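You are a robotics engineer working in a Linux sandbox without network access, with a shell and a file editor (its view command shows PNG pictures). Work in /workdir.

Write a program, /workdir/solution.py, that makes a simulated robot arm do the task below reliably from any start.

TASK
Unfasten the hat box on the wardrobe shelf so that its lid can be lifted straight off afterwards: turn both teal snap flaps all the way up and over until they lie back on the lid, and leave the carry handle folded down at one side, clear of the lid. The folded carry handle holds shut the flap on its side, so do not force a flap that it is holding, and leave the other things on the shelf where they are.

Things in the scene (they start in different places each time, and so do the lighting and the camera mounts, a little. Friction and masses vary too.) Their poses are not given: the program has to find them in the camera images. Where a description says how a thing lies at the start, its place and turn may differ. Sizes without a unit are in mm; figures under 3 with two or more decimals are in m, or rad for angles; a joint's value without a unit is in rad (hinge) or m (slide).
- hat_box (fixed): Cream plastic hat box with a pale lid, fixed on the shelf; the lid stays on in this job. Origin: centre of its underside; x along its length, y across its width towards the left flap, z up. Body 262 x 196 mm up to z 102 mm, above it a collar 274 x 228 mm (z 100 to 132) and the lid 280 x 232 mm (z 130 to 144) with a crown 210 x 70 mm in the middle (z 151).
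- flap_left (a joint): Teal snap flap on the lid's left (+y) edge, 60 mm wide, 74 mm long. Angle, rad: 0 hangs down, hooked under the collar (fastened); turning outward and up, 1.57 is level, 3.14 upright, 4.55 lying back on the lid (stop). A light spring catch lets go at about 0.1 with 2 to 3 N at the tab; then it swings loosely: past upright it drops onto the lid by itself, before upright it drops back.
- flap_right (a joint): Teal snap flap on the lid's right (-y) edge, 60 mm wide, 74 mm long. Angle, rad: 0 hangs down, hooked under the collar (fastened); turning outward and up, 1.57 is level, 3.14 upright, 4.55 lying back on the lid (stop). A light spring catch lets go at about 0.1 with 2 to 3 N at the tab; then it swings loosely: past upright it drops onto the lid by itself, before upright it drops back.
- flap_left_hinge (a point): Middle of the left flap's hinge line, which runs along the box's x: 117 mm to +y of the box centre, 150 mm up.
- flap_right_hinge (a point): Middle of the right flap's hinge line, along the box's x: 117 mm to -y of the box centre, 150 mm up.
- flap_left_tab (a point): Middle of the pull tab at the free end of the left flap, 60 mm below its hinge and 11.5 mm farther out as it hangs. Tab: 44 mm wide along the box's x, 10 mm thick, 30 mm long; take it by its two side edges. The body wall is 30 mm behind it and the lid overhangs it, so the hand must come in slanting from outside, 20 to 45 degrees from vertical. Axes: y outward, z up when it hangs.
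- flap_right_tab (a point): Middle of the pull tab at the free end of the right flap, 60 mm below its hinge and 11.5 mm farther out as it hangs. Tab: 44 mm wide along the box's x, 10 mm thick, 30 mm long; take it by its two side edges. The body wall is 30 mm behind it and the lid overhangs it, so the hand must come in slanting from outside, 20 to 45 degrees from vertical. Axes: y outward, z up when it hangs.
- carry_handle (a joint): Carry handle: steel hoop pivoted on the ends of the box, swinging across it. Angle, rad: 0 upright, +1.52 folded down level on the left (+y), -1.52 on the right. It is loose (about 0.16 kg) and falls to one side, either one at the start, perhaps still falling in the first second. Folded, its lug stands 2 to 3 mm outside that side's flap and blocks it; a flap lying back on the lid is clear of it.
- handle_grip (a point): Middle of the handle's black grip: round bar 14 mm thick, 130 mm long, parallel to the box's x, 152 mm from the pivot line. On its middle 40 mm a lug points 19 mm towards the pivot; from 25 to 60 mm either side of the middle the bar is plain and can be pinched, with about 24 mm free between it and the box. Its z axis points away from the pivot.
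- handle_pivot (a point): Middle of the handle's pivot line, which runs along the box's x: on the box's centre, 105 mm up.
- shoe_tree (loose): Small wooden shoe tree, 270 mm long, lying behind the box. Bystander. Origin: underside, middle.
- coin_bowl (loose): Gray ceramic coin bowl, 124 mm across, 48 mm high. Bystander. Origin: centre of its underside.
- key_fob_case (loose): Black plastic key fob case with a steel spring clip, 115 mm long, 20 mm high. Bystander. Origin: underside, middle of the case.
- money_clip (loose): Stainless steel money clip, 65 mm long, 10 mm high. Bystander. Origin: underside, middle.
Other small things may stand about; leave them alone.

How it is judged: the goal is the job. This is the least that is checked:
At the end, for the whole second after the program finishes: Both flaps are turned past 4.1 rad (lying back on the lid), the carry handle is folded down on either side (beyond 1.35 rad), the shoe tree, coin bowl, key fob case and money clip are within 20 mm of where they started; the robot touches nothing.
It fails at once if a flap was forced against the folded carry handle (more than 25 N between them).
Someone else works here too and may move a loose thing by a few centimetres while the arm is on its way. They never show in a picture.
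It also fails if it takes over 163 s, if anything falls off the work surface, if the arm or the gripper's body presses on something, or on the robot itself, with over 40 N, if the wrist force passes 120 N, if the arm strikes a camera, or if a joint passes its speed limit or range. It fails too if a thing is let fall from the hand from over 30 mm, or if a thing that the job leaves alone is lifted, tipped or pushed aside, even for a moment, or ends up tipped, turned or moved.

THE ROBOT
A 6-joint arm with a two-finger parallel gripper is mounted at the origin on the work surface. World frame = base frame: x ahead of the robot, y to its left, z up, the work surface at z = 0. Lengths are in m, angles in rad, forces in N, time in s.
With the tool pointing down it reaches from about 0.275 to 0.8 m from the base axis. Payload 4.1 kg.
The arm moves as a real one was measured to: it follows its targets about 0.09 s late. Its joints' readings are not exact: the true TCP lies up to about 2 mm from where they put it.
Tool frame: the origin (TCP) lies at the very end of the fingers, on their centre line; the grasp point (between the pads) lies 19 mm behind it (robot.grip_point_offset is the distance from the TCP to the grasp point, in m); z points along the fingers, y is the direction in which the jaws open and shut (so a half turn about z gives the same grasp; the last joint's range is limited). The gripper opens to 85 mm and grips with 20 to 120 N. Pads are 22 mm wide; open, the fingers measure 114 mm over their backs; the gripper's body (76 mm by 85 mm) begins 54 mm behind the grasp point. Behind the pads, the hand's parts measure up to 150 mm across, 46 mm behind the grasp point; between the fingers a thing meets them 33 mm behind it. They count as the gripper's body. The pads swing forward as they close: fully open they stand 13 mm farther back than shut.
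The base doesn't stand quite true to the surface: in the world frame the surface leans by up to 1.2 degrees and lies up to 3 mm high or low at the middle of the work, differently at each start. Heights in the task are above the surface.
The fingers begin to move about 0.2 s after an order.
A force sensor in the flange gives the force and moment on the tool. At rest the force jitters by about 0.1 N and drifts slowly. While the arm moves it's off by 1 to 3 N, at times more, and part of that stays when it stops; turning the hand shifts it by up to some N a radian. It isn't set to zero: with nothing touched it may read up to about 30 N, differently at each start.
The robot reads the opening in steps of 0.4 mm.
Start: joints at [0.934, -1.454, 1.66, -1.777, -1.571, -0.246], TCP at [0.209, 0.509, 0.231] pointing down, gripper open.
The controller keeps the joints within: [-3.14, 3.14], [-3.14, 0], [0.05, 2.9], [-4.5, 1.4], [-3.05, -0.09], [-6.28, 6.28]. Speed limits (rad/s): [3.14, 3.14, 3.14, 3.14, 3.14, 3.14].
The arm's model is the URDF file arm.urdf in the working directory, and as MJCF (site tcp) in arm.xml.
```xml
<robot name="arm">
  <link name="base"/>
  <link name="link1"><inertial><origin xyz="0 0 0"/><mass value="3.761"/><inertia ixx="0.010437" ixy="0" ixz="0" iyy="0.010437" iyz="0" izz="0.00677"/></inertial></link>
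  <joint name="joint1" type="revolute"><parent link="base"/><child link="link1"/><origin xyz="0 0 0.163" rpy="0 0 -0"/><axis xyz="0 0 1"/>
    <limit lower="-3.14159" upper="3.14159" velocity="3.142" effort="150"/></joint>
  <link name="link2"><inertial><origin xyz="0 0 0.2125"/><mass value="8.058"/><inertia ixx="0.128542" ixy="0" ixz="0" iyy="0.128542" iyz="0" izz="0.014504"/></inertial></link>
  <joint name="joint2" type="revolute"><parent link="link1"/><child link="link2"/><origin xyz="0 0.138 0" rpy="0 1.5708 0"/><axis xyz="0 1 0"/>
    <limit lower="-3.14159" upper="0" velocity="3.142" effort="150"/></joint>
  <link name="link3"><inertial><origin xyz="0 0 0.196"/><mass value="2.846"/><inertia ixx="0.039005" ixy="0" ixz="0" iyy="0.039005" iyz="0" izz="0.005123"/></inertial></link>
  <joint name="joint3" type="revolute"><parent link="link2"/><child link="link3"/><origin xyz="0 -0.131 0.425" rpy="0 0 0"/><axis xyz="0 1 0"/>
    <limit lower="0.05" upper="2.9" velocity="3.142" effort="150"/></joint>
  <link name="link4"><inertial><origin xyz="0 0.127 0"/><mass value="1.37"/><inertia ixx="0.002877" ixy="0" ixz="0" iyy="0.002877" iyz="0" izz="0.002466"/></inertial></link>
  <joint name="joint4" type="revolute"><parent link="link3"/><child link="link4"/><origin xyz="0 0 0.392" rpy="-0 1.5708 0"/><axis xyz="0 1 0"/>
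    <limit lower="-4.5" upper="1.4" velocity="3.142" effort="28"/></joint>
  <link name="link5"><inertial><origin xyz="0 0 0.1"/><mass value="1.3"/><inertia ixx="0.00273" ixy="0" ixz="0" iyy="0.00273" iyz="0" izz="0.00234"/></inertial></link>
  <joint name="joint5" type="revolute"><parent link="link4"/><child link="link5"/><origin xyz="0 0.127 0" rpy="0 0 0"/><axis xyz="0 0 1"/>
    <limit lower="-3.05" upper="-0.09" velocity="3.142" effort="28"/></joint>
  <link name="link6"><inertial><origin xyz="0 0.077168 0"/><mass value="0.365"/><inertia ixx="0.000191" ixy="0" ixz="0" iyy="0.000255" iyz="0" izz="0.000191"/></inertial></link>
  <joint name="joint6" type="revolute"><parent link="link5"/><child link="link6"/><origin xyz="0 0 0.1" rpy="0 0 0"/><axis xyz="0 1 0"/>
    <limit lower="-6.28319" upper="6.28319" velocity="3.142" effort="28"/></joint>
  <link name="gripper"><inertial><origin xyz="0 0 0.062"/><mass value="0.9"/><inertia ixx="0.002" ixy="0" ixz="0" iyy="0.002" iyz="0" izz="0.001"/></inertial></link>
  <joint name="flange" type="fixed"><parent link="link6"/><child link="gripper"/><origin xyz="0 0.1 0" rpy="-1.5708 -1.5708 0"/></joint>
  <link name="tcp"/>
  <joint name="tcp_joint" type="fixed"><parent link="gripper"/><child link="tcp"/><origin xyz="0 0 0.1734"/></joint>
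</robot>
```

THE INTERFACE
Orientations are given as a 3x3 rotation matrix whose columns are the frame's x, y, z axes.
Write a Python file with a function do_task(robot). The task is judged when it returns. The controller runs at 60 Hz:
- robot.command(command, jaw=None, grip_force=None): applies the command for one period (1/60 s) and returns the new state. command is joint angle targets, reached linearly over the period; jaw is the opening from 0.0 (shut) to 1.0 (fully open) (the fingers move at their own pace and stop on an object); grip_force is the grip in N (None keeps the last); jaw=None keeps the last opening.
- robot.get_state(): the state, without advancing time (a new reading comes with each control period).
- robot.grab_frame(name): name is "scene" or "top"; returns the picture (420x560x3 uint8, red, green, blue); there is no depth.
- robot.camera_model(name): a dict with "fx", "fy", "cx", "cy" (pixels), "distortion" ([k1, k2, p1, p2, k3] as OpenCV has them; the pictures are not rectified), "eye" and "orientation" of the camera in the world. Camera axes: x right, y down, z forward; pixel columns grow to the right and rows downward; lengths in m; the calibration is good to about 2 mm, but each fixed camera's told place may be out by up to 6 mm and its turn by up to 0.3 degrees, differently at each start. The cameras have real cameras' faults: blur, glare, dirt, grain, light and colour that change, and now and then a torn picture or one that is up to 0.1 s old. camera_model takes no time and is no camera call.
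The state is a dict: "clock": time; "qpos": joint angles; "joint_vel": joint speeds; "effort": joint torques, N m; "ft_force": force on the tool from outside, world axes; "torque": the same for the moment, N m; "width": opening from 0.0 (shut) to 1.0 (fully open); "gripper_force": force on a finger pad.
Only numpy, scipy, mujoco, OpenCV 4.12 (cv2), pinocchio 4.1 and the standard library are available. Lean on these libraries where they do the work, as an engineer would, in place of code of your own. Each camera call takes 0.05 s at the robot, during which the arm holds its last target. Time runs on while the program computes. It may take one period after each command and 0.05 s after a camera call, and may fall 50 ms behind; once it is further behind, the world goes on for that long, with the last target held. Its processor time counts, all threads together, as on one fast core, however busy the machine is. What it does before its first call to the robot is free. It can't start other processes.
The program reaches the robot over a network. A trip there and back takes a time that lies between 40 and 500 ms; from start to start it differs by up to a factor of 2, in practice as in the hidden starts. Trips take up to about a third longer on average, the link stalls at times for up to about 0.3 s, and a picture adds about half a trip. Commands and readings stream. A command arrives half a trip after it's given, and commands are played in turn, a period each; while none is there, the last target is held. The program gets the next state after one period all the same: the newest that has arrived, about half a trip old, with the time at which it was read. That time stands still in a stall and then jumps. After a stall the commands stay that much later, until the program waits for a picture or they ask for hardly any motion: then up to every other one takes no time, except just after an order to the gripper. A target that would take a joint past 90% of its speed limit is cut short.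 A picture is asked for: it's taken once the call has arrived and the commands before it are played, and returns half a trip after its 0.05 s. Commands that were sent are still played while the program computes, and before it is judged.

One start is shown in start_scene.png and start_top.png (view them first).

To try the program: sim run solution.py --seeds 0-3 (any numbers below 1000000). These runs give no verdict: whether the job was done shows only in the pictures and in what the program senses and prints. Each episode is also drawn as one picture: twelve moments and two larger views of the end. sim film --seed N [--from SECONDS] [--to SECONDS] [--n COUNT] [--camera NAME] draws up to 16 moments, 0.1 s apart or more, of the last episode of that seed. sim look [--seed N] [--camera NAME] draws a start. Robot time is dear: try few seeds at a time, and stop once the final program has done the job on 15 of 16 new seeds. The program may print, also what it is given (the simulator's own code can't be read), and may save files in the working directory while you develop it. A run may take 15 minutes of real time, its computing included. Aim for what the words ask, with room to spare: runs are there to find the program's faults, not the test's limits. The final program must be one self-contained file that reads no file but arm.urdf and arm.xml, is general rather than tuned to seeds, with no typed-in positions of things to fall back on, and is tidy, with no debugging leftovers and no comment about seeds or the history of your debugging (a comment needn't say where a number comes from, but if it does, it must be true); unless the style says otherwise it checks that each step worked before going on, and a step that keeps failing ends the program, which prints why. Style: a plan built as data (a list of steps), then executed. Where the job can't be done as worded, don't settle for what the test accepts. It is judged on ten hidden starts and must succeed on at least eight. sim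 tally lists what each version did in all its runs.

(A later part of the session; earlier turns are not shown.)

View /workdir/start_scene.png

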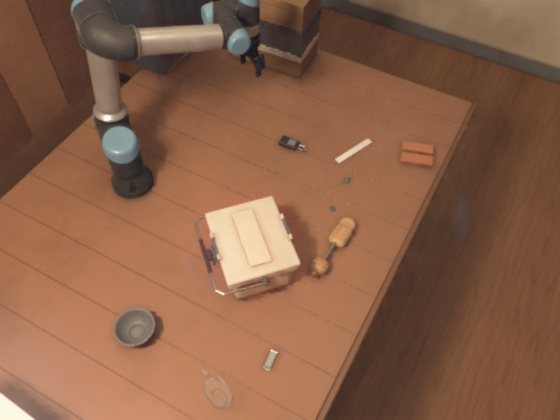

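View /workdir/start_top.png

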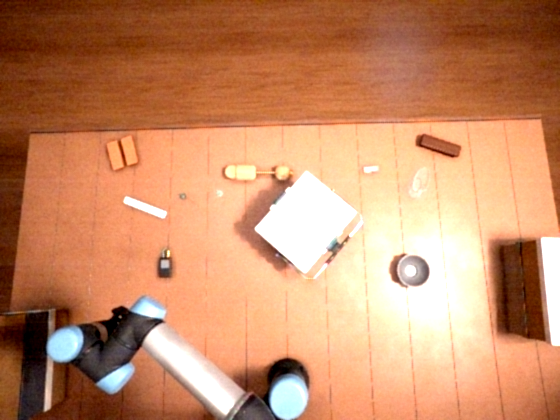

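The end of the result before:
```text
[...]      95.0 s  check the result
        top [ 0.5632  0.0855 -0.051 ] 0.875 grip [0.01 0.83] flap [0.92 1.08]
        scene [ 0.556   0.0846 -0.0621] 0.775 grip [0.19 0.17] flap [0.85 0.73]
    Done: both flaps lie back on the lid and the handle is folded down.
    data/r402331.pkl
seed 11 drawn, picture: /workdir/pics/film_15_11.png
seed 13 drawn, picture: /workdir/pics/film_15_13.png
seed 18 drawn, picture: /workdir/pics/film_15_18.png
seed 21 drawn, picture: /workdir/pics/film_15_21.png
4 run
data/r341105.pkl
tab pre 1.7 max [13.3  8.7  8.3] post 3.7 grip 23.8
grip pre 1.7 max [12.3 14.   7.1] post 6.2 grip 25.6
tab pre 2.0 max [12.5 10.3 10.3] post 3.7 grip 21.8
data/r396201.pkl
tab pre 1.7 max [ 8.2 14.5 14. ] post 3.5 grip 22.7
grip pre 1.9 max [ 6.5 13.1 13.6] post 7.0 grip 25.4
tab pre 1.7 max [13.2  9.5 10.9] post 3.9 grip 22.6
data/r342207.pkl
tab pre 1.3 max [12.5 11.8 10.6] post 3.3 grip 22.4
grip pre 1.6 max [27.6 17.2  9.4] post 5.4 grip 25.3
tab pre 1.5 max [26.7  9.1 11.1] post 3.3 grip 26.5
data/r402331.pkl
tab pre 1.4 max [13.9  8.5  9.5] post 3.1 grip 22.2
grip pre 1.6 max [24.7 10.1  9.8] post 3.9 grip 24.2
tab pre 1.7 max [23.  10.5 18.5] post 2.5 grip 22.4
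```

```bash
cd /workdir; sed -n '165,500p' solution.py; awk 'length>105' solution.py
```

```bash
cd /workdir; sim run solution.py --seeds 100-103 | grep -v ' s  '
```

```text
    if not names:
        raise StepFailed("neither camera shows the lid's outline")
    poses = [fits[name][0] for name in names]
    weights = [CAMERA_TRUST[name] * fits[name][1] ** 2 for name in names]
    pose = np.average(poses, axis=0, weights=weights)
    boxes = {name: Frame.level(*(fits[name][0] if name in names else pose)) for name in views}

    def seen(measure, side):
        return np.average([measure(views[name], boxes[name], side) for name in views],
                          weights=[CAMERA_TRUST[name] for name in views])

    vote = seen(handle_vote, 1)
    if abs(vote) < 0.12:
        raise StepFailed("the pictures do not show which side the handle is folded on")
    return Sighting(Frame.level(*pose), int(np.sign(vote)),
                    {side for side in (1, -1) if seen(flap_contrast, side) > 0.15})


# ---------------------------------------------------------------- the arm

PERIOD = 1 / 60
FULL_OPENING = 0.085
GRIP_FORCE = 20.0
TOUCH_FORCE = 6.0
TOUCH_LEAD = 0.0017
PAD_HALF_WIDTH = 0.011
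JOINT_SPEED = 1.5


def ease(u):
    """Rest-to-rest progress with a steady middle part; its top speed is 4/3 of the mean."""
    def ramp(t):
        return (t - np.sin(4 * np.pi * t) / (4 * np.pi)) / 1.5
    return ramp(u) if u < 0.25 else 1 - ramp(1 - u) if u > 0.75 else (u - 0.125) / 0.75


def pad_setback(opening):
    """How far the pads, swinging on their links, stand behind the TCP."""
    return 0.013 * (opening / FULL_OPENING) ** 2.5


class Arm:
    """Kinematics and streamed motion. Readings lag the commands by the link's round trip."""

    def __init__(self, robot):
        self.model = mujoco.MjModel.from_xml_path("arm.xml")
        self.data = mujoco.MjData(self.model)
        self.site = self.model.site("tcp").id
        self.robot = robot
        self.state = robot.get_state()
        self.target = np.array(self.state["qpos"])

    def forward(self, q):
        self.data.qpos[:] = q
        mujoco.mj_kinematics(self.model, self.data)
        return Frame(self.data.site_xpos[self.site].copy(),
                     self.data.site_xmat[self.site].reshape(3, 3).copy())

    def inverse(self, pose, q):
        jacobian = np.zeros((6, 6))
        for _ in range(60):
            now = self.forward(q)
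            turn = cv2.Rodrigues(pose.axes @ now.axes.T)[0].ravel()
            error = np.r_[pose.origin - now.origin, turn]
            if np.abs(error).max() < 2e-5:
                low, high = self.model.jnt_range.T
                if np.all((q > low + 0.05) & (q < high - 0.05)):
                    return q
                break
            mujoco.mj_comPos(self.model, self.data)
            mujoco.mj_jacSite(self.model, self.data, jacobian[:3], jacobian[3:], self.site)
            step = np.linalg.solve(jacobian.T @ jacobian + 1e-6 * np.eye(6), jacobian.T @ error)
            q = q + step / max(1.0, np.abs(step).max() / 0.3)
        raise StepFailed(f"the arm cannot reach {np.round(pose.origin, 3)}")

    def reaches(self, poses):
        """Whether every pose can be taken with the elbow still well bent."""
        try:
            return all(self.inverse(pose, self.target)[2] > 0.35 for pose in poses)
        except StepFailed:
            return False

    @property
    def pose(self):
        """The pose last commanded."""
        return self.forward(self.target)

    @property
    def force(self):
        return np.array(self.state["ft_force"])

    @property
    def opening(self):
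        return self.state["width"] * FULL_OPENING

    def send(self, q, **gripper):
        self.target = q
        self.state = self.robot.command(q, **gripper)

    def hold(self, seconds):
        """Stand still; gives the mean force meanwhile."""
        forces = []
        for _ in range(round(seconds / PERIOD)):
            self.send(self.target)
            forces.append(self.force)
        return np.mean(forces, axis=0)

    def settle(self, watch=lambda: None):
        """Wait until the readings show the arm at rest on its target."""
        for _ in range(round(2.5 / PERIOD)):
            if (np.abs(self.state["qpos"] - self.target).max() < 0.002
                    and np.abs(self.state["joint_vel"]).max() < 0.015):
                return
            self.send(self.target)
            watch()

    def follow(self, path, seconds, force_limit=None):
        """Move along path(0..1); if a force limit is given and met, go back the same way."""
        knots = [self.target]
        for s in np.linspace(0, 1, 81)[1:]:
            knots.append(self.inverse(path(s), knots[-1]))
        knots = np.array(knots)
        seconds = max(seconds, 80 * np.abs(np.diff(knots, axis=0)).max() * 4 / 3 / JOINT_SPEED)
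        joints = CubicSpline(np.linspace(0, 1, 81), knots)
        count = int(seconds / PERIOD) + 1
        zero, sent = self.force, [self.target]

        def watch():
            felt = np.linalg.norm(self.force - zero)
            if force_limit is not None and felt > force_limit:
                for q in reversed(sent):
                    self.send(q)
                self.settle()
                raise StepFailed(f"the hand met {felt:.0f} N")

        for i in range(1, count + 1):
            self.send(joints(ease(i / count)))
            sent.append(self.target)
            watch()
        if force_limit is not None:
            self.settle(watch)

    def move(self, goal, speed=0.25, force_limit=None):
        """Move the TCP in a straight line."""
        start = self.pose
        shift = goal.origin - start.origin
        turn = Rotation.from_matrix(goal.axes @ start.axes.T).as_rotvec()
        self.follow(lambda s: Frame(start.origin + s * shift,
                                    Rotation.from_rotvec(s * turn).as_matrix() @ start.axes),
                    0.3 + max(np.linalg.norm(shift) / speed, np.linalg.norm(turn) / 1.1),
                    force_limit)

    def shift(self, by, speed=0.25, force_limit=None):
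        self.move(Frame(self.pose.origin + by, self.pose.axes), speed, force_limit)

    def order_jaws(self, opening):
        self.send(self.target, jaw=opening / FULL_OPENING, grip_force=GRIP_FORCE)

    def jaws(self, opening):
        """Move the jaws and wait until they arrive or stop on something; gives the opening."""
        self.order_jaws(opening)
        start = last = self.opening
        since = self.state["clock"]
        for _ in range(round(3.0 / PERIOD)):
            self.send(self.target)
            if abs(self.opening - last) > 0.0006:
                last, since = self.opening, self.state["clock"]
            stopped = last != start and self.state["clock"] - since > 0.4
            if stopped or abs(self.opening - opening) < 0.0015:
                break
        return self.opening

    def touch(self, direction, reach):
        """Feel along `direction`; gives the TCP's place at contact and steps back from it.

        The command is never more than TOUCH_LEAD ahead of the newest reading, which bounds
        the force however late the readings come.
        """
        self.settle()
        zero, start, sent = self.hold(0.15), self.pose, 0.0
        for _ in range(round(25.0 / PERIOD)):
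            place = self.forward(self.state["qpos"]).origin
            reached = (place - start.origin) @ direction
            felt = (zero - self.force) @ direction > TOUCH_FORCE
            if felt or reached > reach:
                break
            sent = max(sent, min(sent + 0.008 * PERIOD, reached + TOUCH_LEAD))
            self.send(self.inverse(Frame(start.origin + sent * direction, start.axes), self.target))
        self.shift(-0.008 * direction)
        if not felt:
            raise StepFailed("the fingertips felt nothing where the lid should be")
        return place


# ---------------------------------------------------------------- the job

TRAVEL_Z = 0.215            # fingertips this high pass over the box and its open flaps
PINCH_DEPTH = 0.010         # how far the fingertips reach past the middle of what they pinch
TAB_PINCH = 0.066           # from the hinge along the flap; keeps the pads off its shoulders
FLAP_LEANS = (0.70, 0.58, 0.45)             # of the hand, from vertical; best first
FLAP_LET_GO = 4.35
BAR_PINCH_X = -0.046
HANDLE_LEANS = (0.90, 0.75, 0.60, 0.45)
HANDLE_LET_GO = 1.49
STANDOFF = 0.050            # the hand comes in and leaves this far along its own axis
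APPROACH_FORCE, SWING_FORCE = 20.0, 60.0
MAX_TRIES = 3
LAST_STEP_START = 138.0     # s; a step begun later might not end in the time allowed

Step = namedtuple("Step", "name action args", defaults=[()])


def backed_off(pose):
    return Frame(pose.origin - STANDOFF * pose.axes[:, 2], pose.axes)


def raised(pose, height):
    return Frame([*pose.origin[:2], max(pose.origin[2], height)], pose.axes)


class Job:
    """What is known about the box, and the steps that work on it. Each step checks itself."""

    def __init__(self, robot):
        self.arm = Arm(robot)
        self.home = self.arm.pose
        self.sighting = None
        self.box = None
        self.box_felt = False

    def hand(self, point, lean=0.0, jaws_along_x=True, ahead=0.0):
        """Tool pose leaning towards the box's +y, its TCP `ahead` of a point in the box's frame."""
        z = np.array([0.0, -np.sin(lean), -np.cos(lean)])
        along = np.array([1.0, 0.0, 0.0])
        x, y = (np.cross(along, z), along) if jaws_along_x else (along, np.cross(z, along))
        return Frame(self.box.to_world(point + ahead * z), self.box.axes @ np.c_[x, y, z])

    def on_tab(self, side, angle, lean):
        """Tool pose pinching a flap's tab; the hand comes upright as the flap goes over."""
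        y = HINGE_Y + TAB_PINCH * np.sin(angle) + TAB_OUT * np.cos(angle)
        z = HINGE_Z - TAB_PINCH * np.cos(angle) + TAB_OUT * np.sin(angle)
        return self.hand([0.0, side * y, z], side * lean * (1 - angle / FLAP_LET_GO),
                         ahead=PINCH_DEPTH + pad_setback(TAB_WIDTH))

    def on_bar(self, angle, lean):
        """Tool pose pinching the handle's grip, leaning with it to keep clear of the lid."""
        point = [BAR_PINCH_X, HANDLE_RADIUS * np.sin(angle), PIVOT_Z + HANDLE_RADIUS * np.cos(angle)]
        return self.hand(point, lean * np.sin(angle), jaws_along_x=False, ahead=PINCH_DEPTH)

    def travel(self, goal, height=TRAVEL_Z):
        """Go to `goal` by rising, crossing at `height` and coming down."""
        if self.arm.pose.origin[2] < height - 0.001:
            self.arm.move(raised(self.arm.pose, height))
        self.arm.move(raised(goal, height))
        if goal.origin[2] < height:
            self.arm.move(goal, speed=0.15)

    def look(self):
        arm = self.arm
        if np.linalg.norm(arm.pose.origin - self.home.origin) > 0.01:
            self.travel(self.home)
        views = {name: View(arm.robot.camera_model(name),
                            [arm.robot.grab_frame(name) for _ in range(3)]) for name in CAMERA_TRUST}
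        arm.hold(PERIOD)
        self.sighting = interpret(views)
        if not self.box_felt:
            self.box = self.sighting.box

    def feel_top(self):
        """Touch the lid by each hinge, for the box's height and its lean across its width."""
        self.arm.jaws(0.0)
        found = []
        for side, above, height in ((1, 0.014, TRAVEL_Z), (-1, 0.007, 0.175)):
            lid = self.box.to_local(found[0])[2] if found else LID_TOP
            self.travel(self.hand([0.0, side * 0.072, lid + above]), height)
            found.append(self.arm.touch(-self.box.axes[:, 2], 2 * above))
        left, right = self.box.to_local(found)
        roll = np.arctan2(left[2] - right[2], left[1] - right[1])
        if abs(roll) > np.radians(2.5):
            raise StepFailed("the lid does not feel level")
        axes = self.box.axes @ Rotation.from_euler("x", roll).as_matrix()
        self.box = Frame(np.mean(found, axis=0) - LID_TOP * axes[:, 2], axes)

    def feel_edge(self, axis, sign, across):
        """Touch an edge of the lid with the pads' sides and move the box's frame to suit."""
        standoff = 0.022
        expected = sign * ((LID_HALF_X, LID_HALF_Y)[axis] + PAD_HALF_WIDTH)
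        point = np.array([across, across, LID_TOP - 0.009])
        point[axis] = expected + sign * standoff
        self.travel(self.hand(point, jaws_along_x=axis == 1), 0.180)
        place = self.arm.touch(-sign * self.box.axes[:, axis], 2 * standoff)
        error = self.box.to_local(place)[axis] - expected
        if abs(error) > standoff - 0.001:
            raise StepFailed("the lid's edge is not where the cameras put it")
        self.box = Frame(self.box.origin + error * self.box.axes[:, axis], self.box.axes)

    def feel_end_and_side(self, free_side):
        self.feel_edge(0, -1, free_side * 0.065)
        self.feel_edge(1, free_side, -0.080)
        self.box_felt = True

    def choose_lean(self, path, leans):
        """The first lean with which the arm reaches all of the path and the ways in and out."""
        for lean in leans:
            poses = [path(s, lean) for s in np.linspace(0, 1, 9)]
            ends = [backed_off(poses[0]), backed_off(poses[-1])]
            if self.arm.reaches(poses + ends + [raised(pose, TRAVEL_Z) for pose in ends]):
                return lean
        raise StepFailed("it is out of the arm's reach")

    def swing(self, what, width, gap, path, leans, seconds):
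        """Pinch a part `width` thick at the path's start, take it along the path and let go."""
        arm, lean = self.arm, self.choose_lean(path, leans)
        start = path(0.0, lean)
        arm.order_jaws(gap)
        self.travel(backed_off(start))
        if abs(arm.jaws(gap) - gap) > 0.003:
            raise StepFailed("the jaws did not open")
        arm.move(start, 0.05, APPROACH_FORCE)
        try:
            if abs(arm.jaws(0.0) - width) > 0.004:
                raise StepFailed(f"the jaws shut to {1000 * arm.opening:.0f} mm, not on the {what}")
            arm.follow(lambda s: path(s, lean), seconds, SWING_FORCE)
            if abs(arm.opening - width) > 0.004:
                raise StepFailed(f"the {what} slipped out of the jaws")
        finally:
            arm.jaws(gap)
            arm.move(backed_off(arm.pose), 0.08)

    def open_flap(self, side):
        def path(s, lean):
            return self.on_tab(side, s * FLAP_LET_GO, lean)
        self.swing("tab", TAB_WIDTH, 0.064, path, FLAP_LEANS, 7.5)

    def move_handle(self, to_side):
        def path(s, lean):
```

```text
seed 100: ran (106.62 s, 0.4 s of it while the program computed)
  peaks (forces smoothed over 0.04 s; joint_speed as a share of its limit): {'wrist_N': 29.82, 'joint_speed': 0.43}
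  printed:
    Done: both flaps lie back on the lid and the handle is folded down.
seed 101: ran (111.59 s, 0.59 s of it while the program computed)
  peaks (forces smoothed over 0.04 s; joint_speed as a share of its limit): {'wrist_N': 26.53, 'joint_speed': 0.42}
  printed:
    Done: both flaps lie back on the lid and the handle is folded down.
seed 102: ran (107.35 s, 0.47 s of it while the program computed)
  peaks (forces smoothed over 0.04 s; joint_speed as a share of its limit): {'wrist_N': 35.45, 'joint_speed': 0.47}
  printed:
    Done: both flaps lie back on the lid and the handle is folded down.
seed 103: ran (104.02 s, 0.56 s of it while the program computed)
  peaks (forces smoothed over 0.04 s; joint_speed as a share of its limit): {'wrist_N': 33.72, 'joint_speed': 0.47}
  printed:
    Done: both flaps lie back on the lid and the handle is folded down.
seed 100 drawn, picture: /workdir/pics/film_19_100.png
seed 101 drawn, picture: /workdir/pics/film_19_101.png
seed 102 drawn, picture: /workdir/pics/film_19_102.png
seed 103 drawn, picture: /workdir/pics/film_19_103.png
4 run
```

```bash
cd /workdir; for r in 104-107 108-111 112-115; do sim run solution.py --seeds $r | tee -a final.txt | grep -v ' s  ' | grep -v printed; done; sim tally
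python3 - <<'E'
import cv2,glob,numpy as np
T=[]
for s in range(100,116):
    im=cv2.imread(glob.glob(f'pics/film_*_{s}.png')[0]); a=im[675:,:600][130:340,130:470]; b=im[675:,600:][110:400,130:430]
    t=np.hstack([cv2.resize(a,(470,290)),b]); cv2.putText(t,str(s),(5,20),0,.7,(0,255,255),2); T.append(t)
for k in (0,1): cv2.imwrite(f'pics/ends{k}.png',np.vstack([np.hstack(T[8*k+i:8*k+i+2]) for i in (0,2,4,6)]))
E
```

View /workdir/pics/ends0.png

View /workdir/pics/ends1.png

```text
seed 104: ran (112.62 s, 0.41 s of it while the program computed)
  peaks (forces smoothed over 0.04 s; joint_speed as a share of its limit): {'wrist_N': 29.8, 'joint_speed': 0.46}
    Done: both flaps lie back on the lid and the handle is folded down.
seed 105: ran (109.31 s, 0.53 s of it while the program computed)
  peaks (forces smoothed over 0.04 s; joint_speed as a share of its limit): {'wrist_N': 34.35, 'joint_speed': 0.47}
    Done: both flaps lie back on the lid and the handle is folded down.
seed 106: ran (113.82 s, 0.47 s of it while the program computed)
  peaks (forces smoothed over 0.04 s; joint_speed as a share of its limit): {'wrist_N': 34.6, 'joint_speed': 0.47}
    Done: both flaps lie back on the lid and the handle is folded down.
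seed 107: ran (108.82 s, 0.42 s of it while the program computed)
  peaks (forces smoothed over 0.04 s; joint_speed as a share of its limit): {'wrist_N': 27.95, 'joint_speed': 0.43}
    Done: both flaps lie back on the lid and the handle is folded down.
seed 104 drawn, picture: /workdir/pics/film_23_104.png
seed 105 drawn, picture: /workdir/pics/film_23_105.png
seed 106 drawn, picture: /workdir/pics/film_23_106.png
seed 107 drawn, picture: /workdir/pics/film_23_107.png
4 run
seed 108: ran (108.59 s, 0.47 s of it while the program computed)
  peaks (forces smoothed over 0.04 s; joint_speed as a share of its limit): {'wrist_N': 27.23, 'joint_speed': 0.44}
    Done: both flaps lie back on the lid and the handle is folded down.
seed 109: ran (112.8 s, 0.38 s of it while the program computed)
  peaks (forces smoothed over 0.04 s; joint_speed as a share of its limit): {'wrist_N': 37.75, 'joint_speed': 0.47}
    Done: both flaps lie back on the lid and the handle is folded down.
seed 110: ran (98.65 s, 0.42 s of it while the program computed)
  peaks (forces smoothed over 0.04 s; joint_speed as a share of its limit): {'wrist_N': 28.4, 'joint_speed': 0.4}
    Done: both flaps lie back on the lid and the handle is folded down.
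seed 111: ran (113.39 s, 0.45 s of it while the program computed)
  peaks (forces smoothed over 0.04 s; joint_speed as a share of its limit): {'wrist_N': 29.24, 'joint_speed': 0.47}
    Done: both flaps lie back on the lid and the handle is folded down.
seed 108 drawn, picture: /workdir/pics/film_27_108.png
seed 109 drawn, picture: /workdir/pics/film_27_109.png
seed 110 drawn, picture: /workdir/pics/film_27_110.png
seed 111 drawn, picture: /workdir/pics/film_27_111.png
4 run
seed 112: ran (98.75 s, 0.46 s of it while the program computed)
  peaks (forces smoothed over 0.04 s; joint_speed as a share of its limit): {'wrist_N': 31.79, 'joint_speed': 0.47}
    Done: both flaps lie back on the lid and the handle is folded down.
seed 113: ran (102.26 s, 0.53 s of it while the program computed)
  peaks (forces smoothed over 0.04 s; joint_speed as a share of its limit): {'wrist_N': 36.08, 'joint_speed': 0.45}
    Done: both flaps lie back on the lid and the handle is folded down.
seed 114: ran (113.42 s, 0.45 s of it while the program computed)
  peaks (forces smoothed over 0.04 s; joint_speed as a share of its limit): {'wrist_N': 34.65, 'joint_speed': 0.47}
    Done: both flaps lie back on the lid and the handle is folded down.
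seed 115: ran (96.4 s, 0.53 s of it while the program computed)
  peaks (forces smoothed over 0.04 s; joint_speed as a share of its limit): {'wrist_N': 36.42, 'joint_speed': 0.45}
    Done: both flaps lie back on the lid and the handle is folded down.
seed 112 drawn, picture: /workdir/pics/film_31_112.png
seed 113 drawn, picture: /workdir/pics/film_31_113.png
seed 114 drawn, picture: /workdir/pics/film_31_114.png
seed 115 drawn, picture: /workdir/pics/film_31_115.png
4 run
version 1, grab.py: 8 runs, on seeds 0-7; peak wrist force 0 N, highest fall 0 mm, largest shift of a thing to be left alone 0 mm
version 2, exp.py: 1 runs, on seeds 11; peak wrist force 27 N, highest fall 0 mm, largest shift of a thing to be left alone 0 mm
version 3, dev.py: 2 runs, on seeds 0-1; peak wrist force 53 N, highest fall 0 mm, largest shift of a thing to be left alone 0 mm
version 4, dev.py: 4 runs, on seeds 11,13,18,21; peak wrist force 39 N, highest fall 0 mm, largest shift of a thing to be left alone 0 mm
version 5, solution.py as it stands: 16 runs, on seeds 100-115; peak wrist force 38 N, highest fall 0 mm, largest shift of a thing to be left alone 0 mm
```

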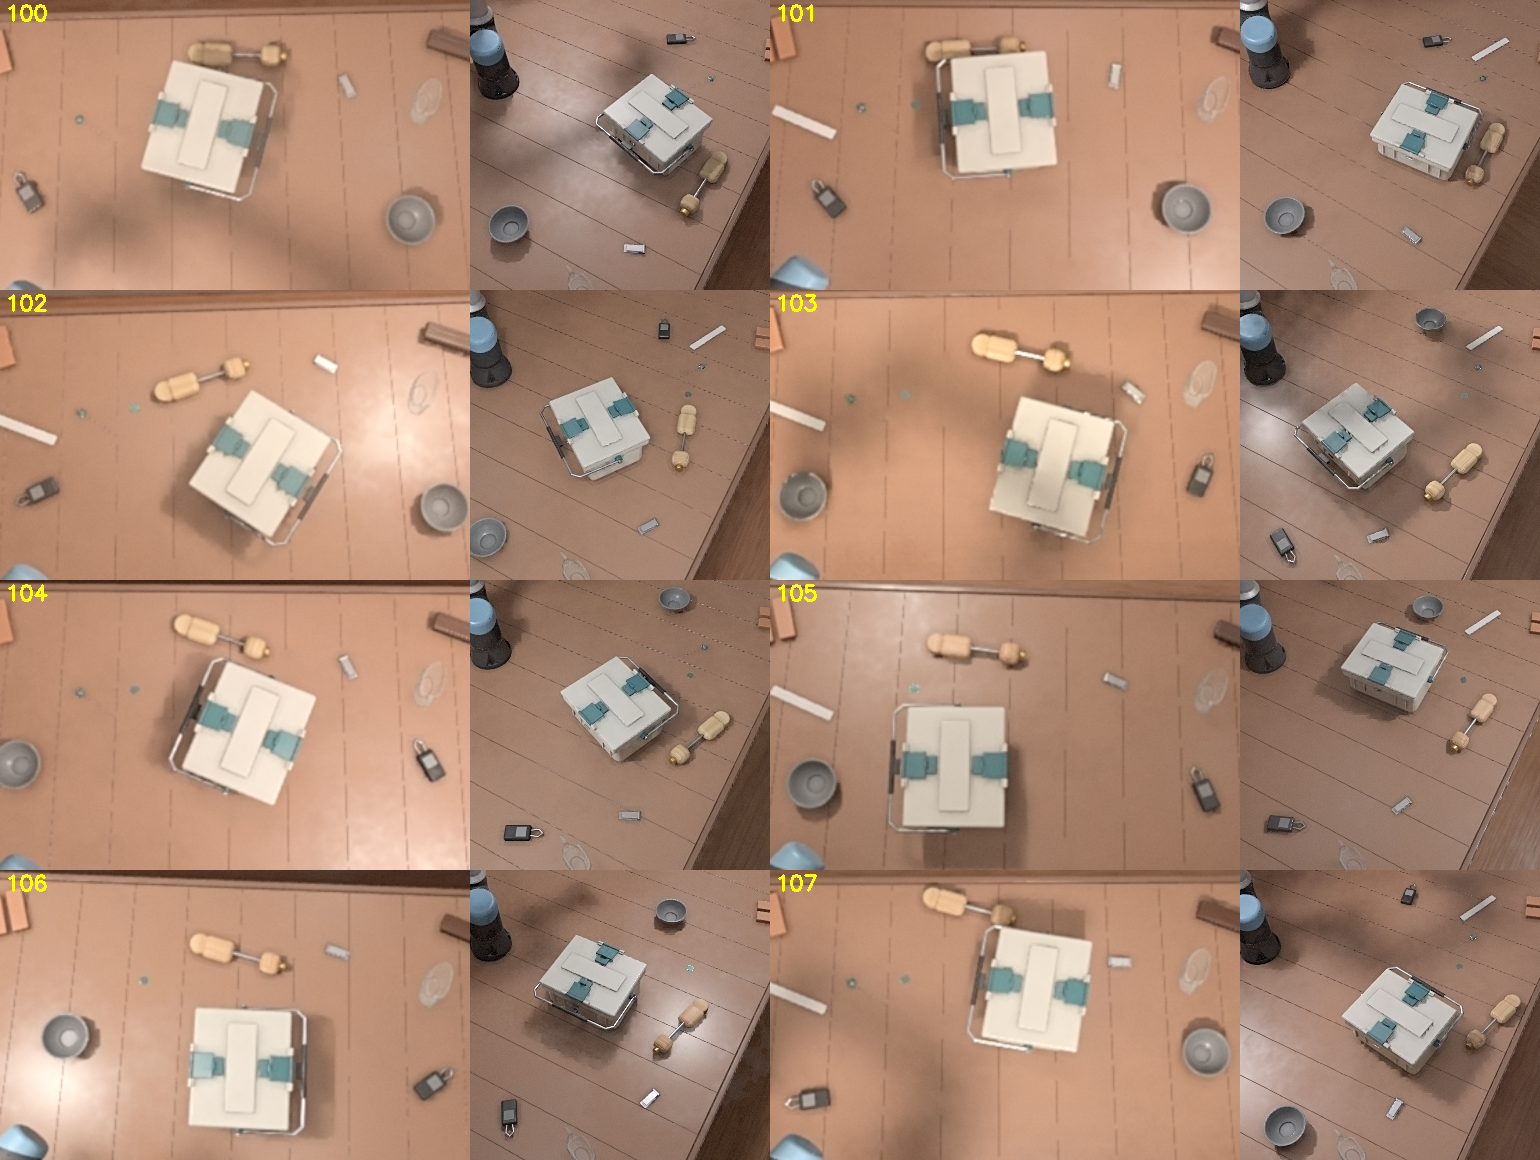

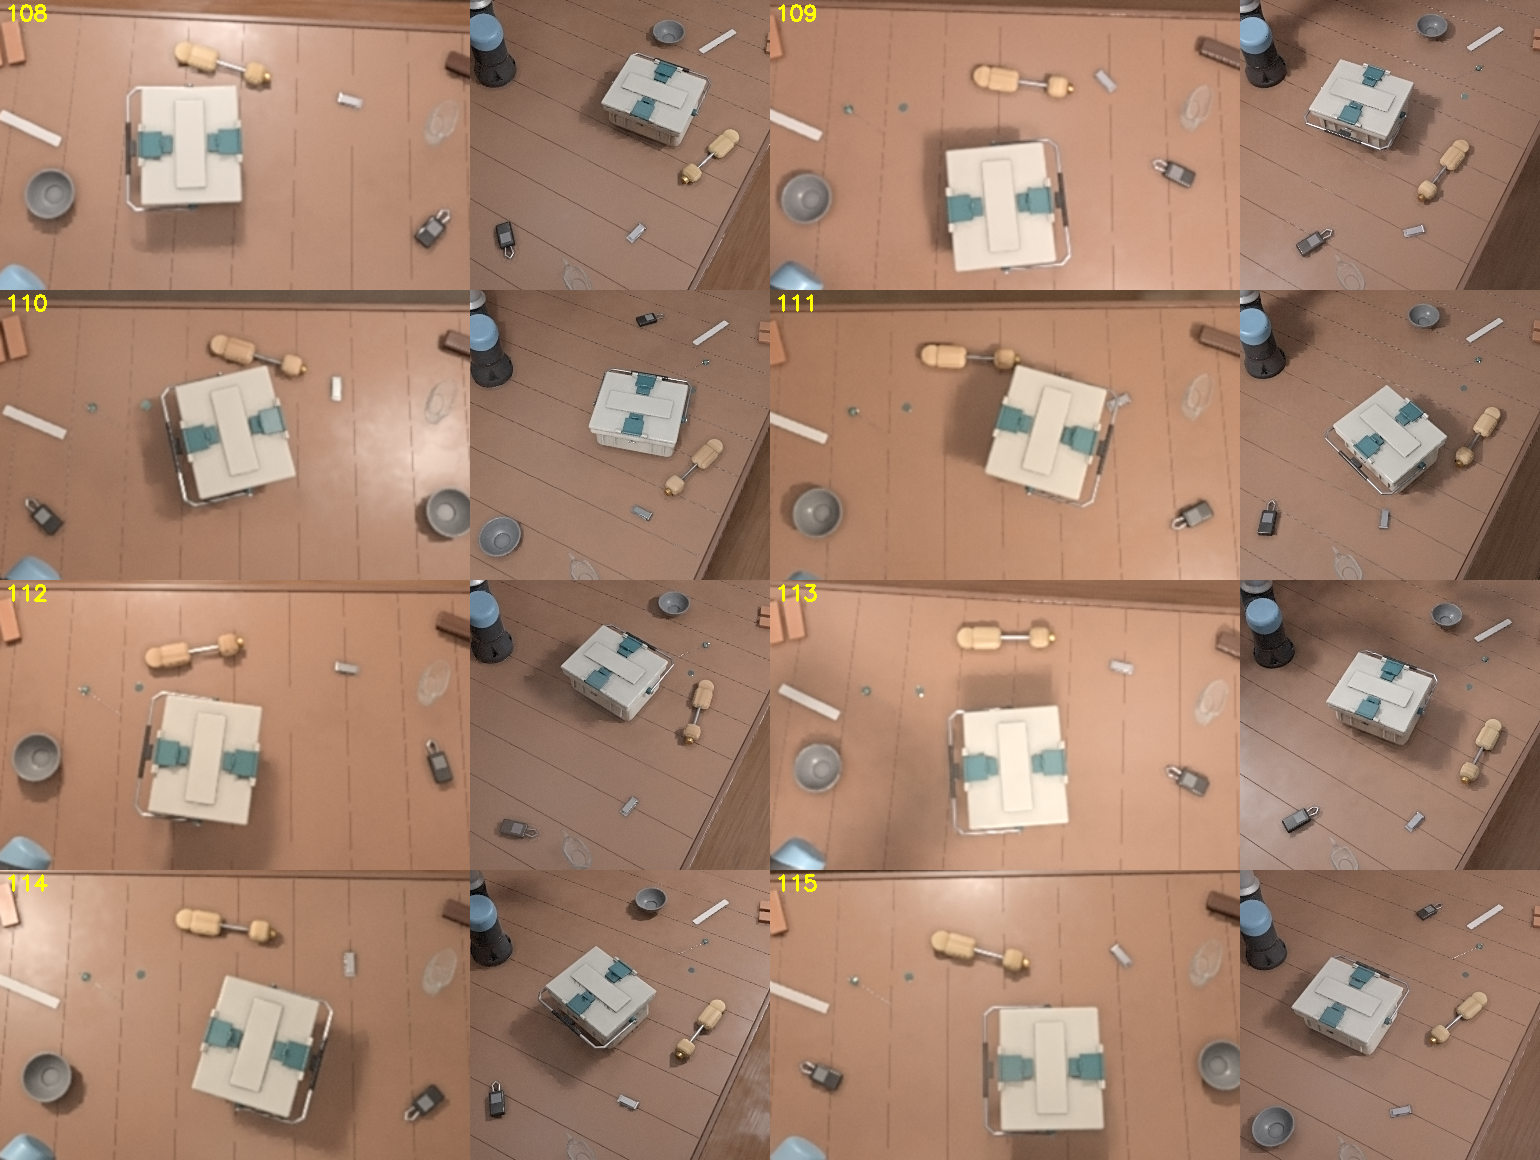

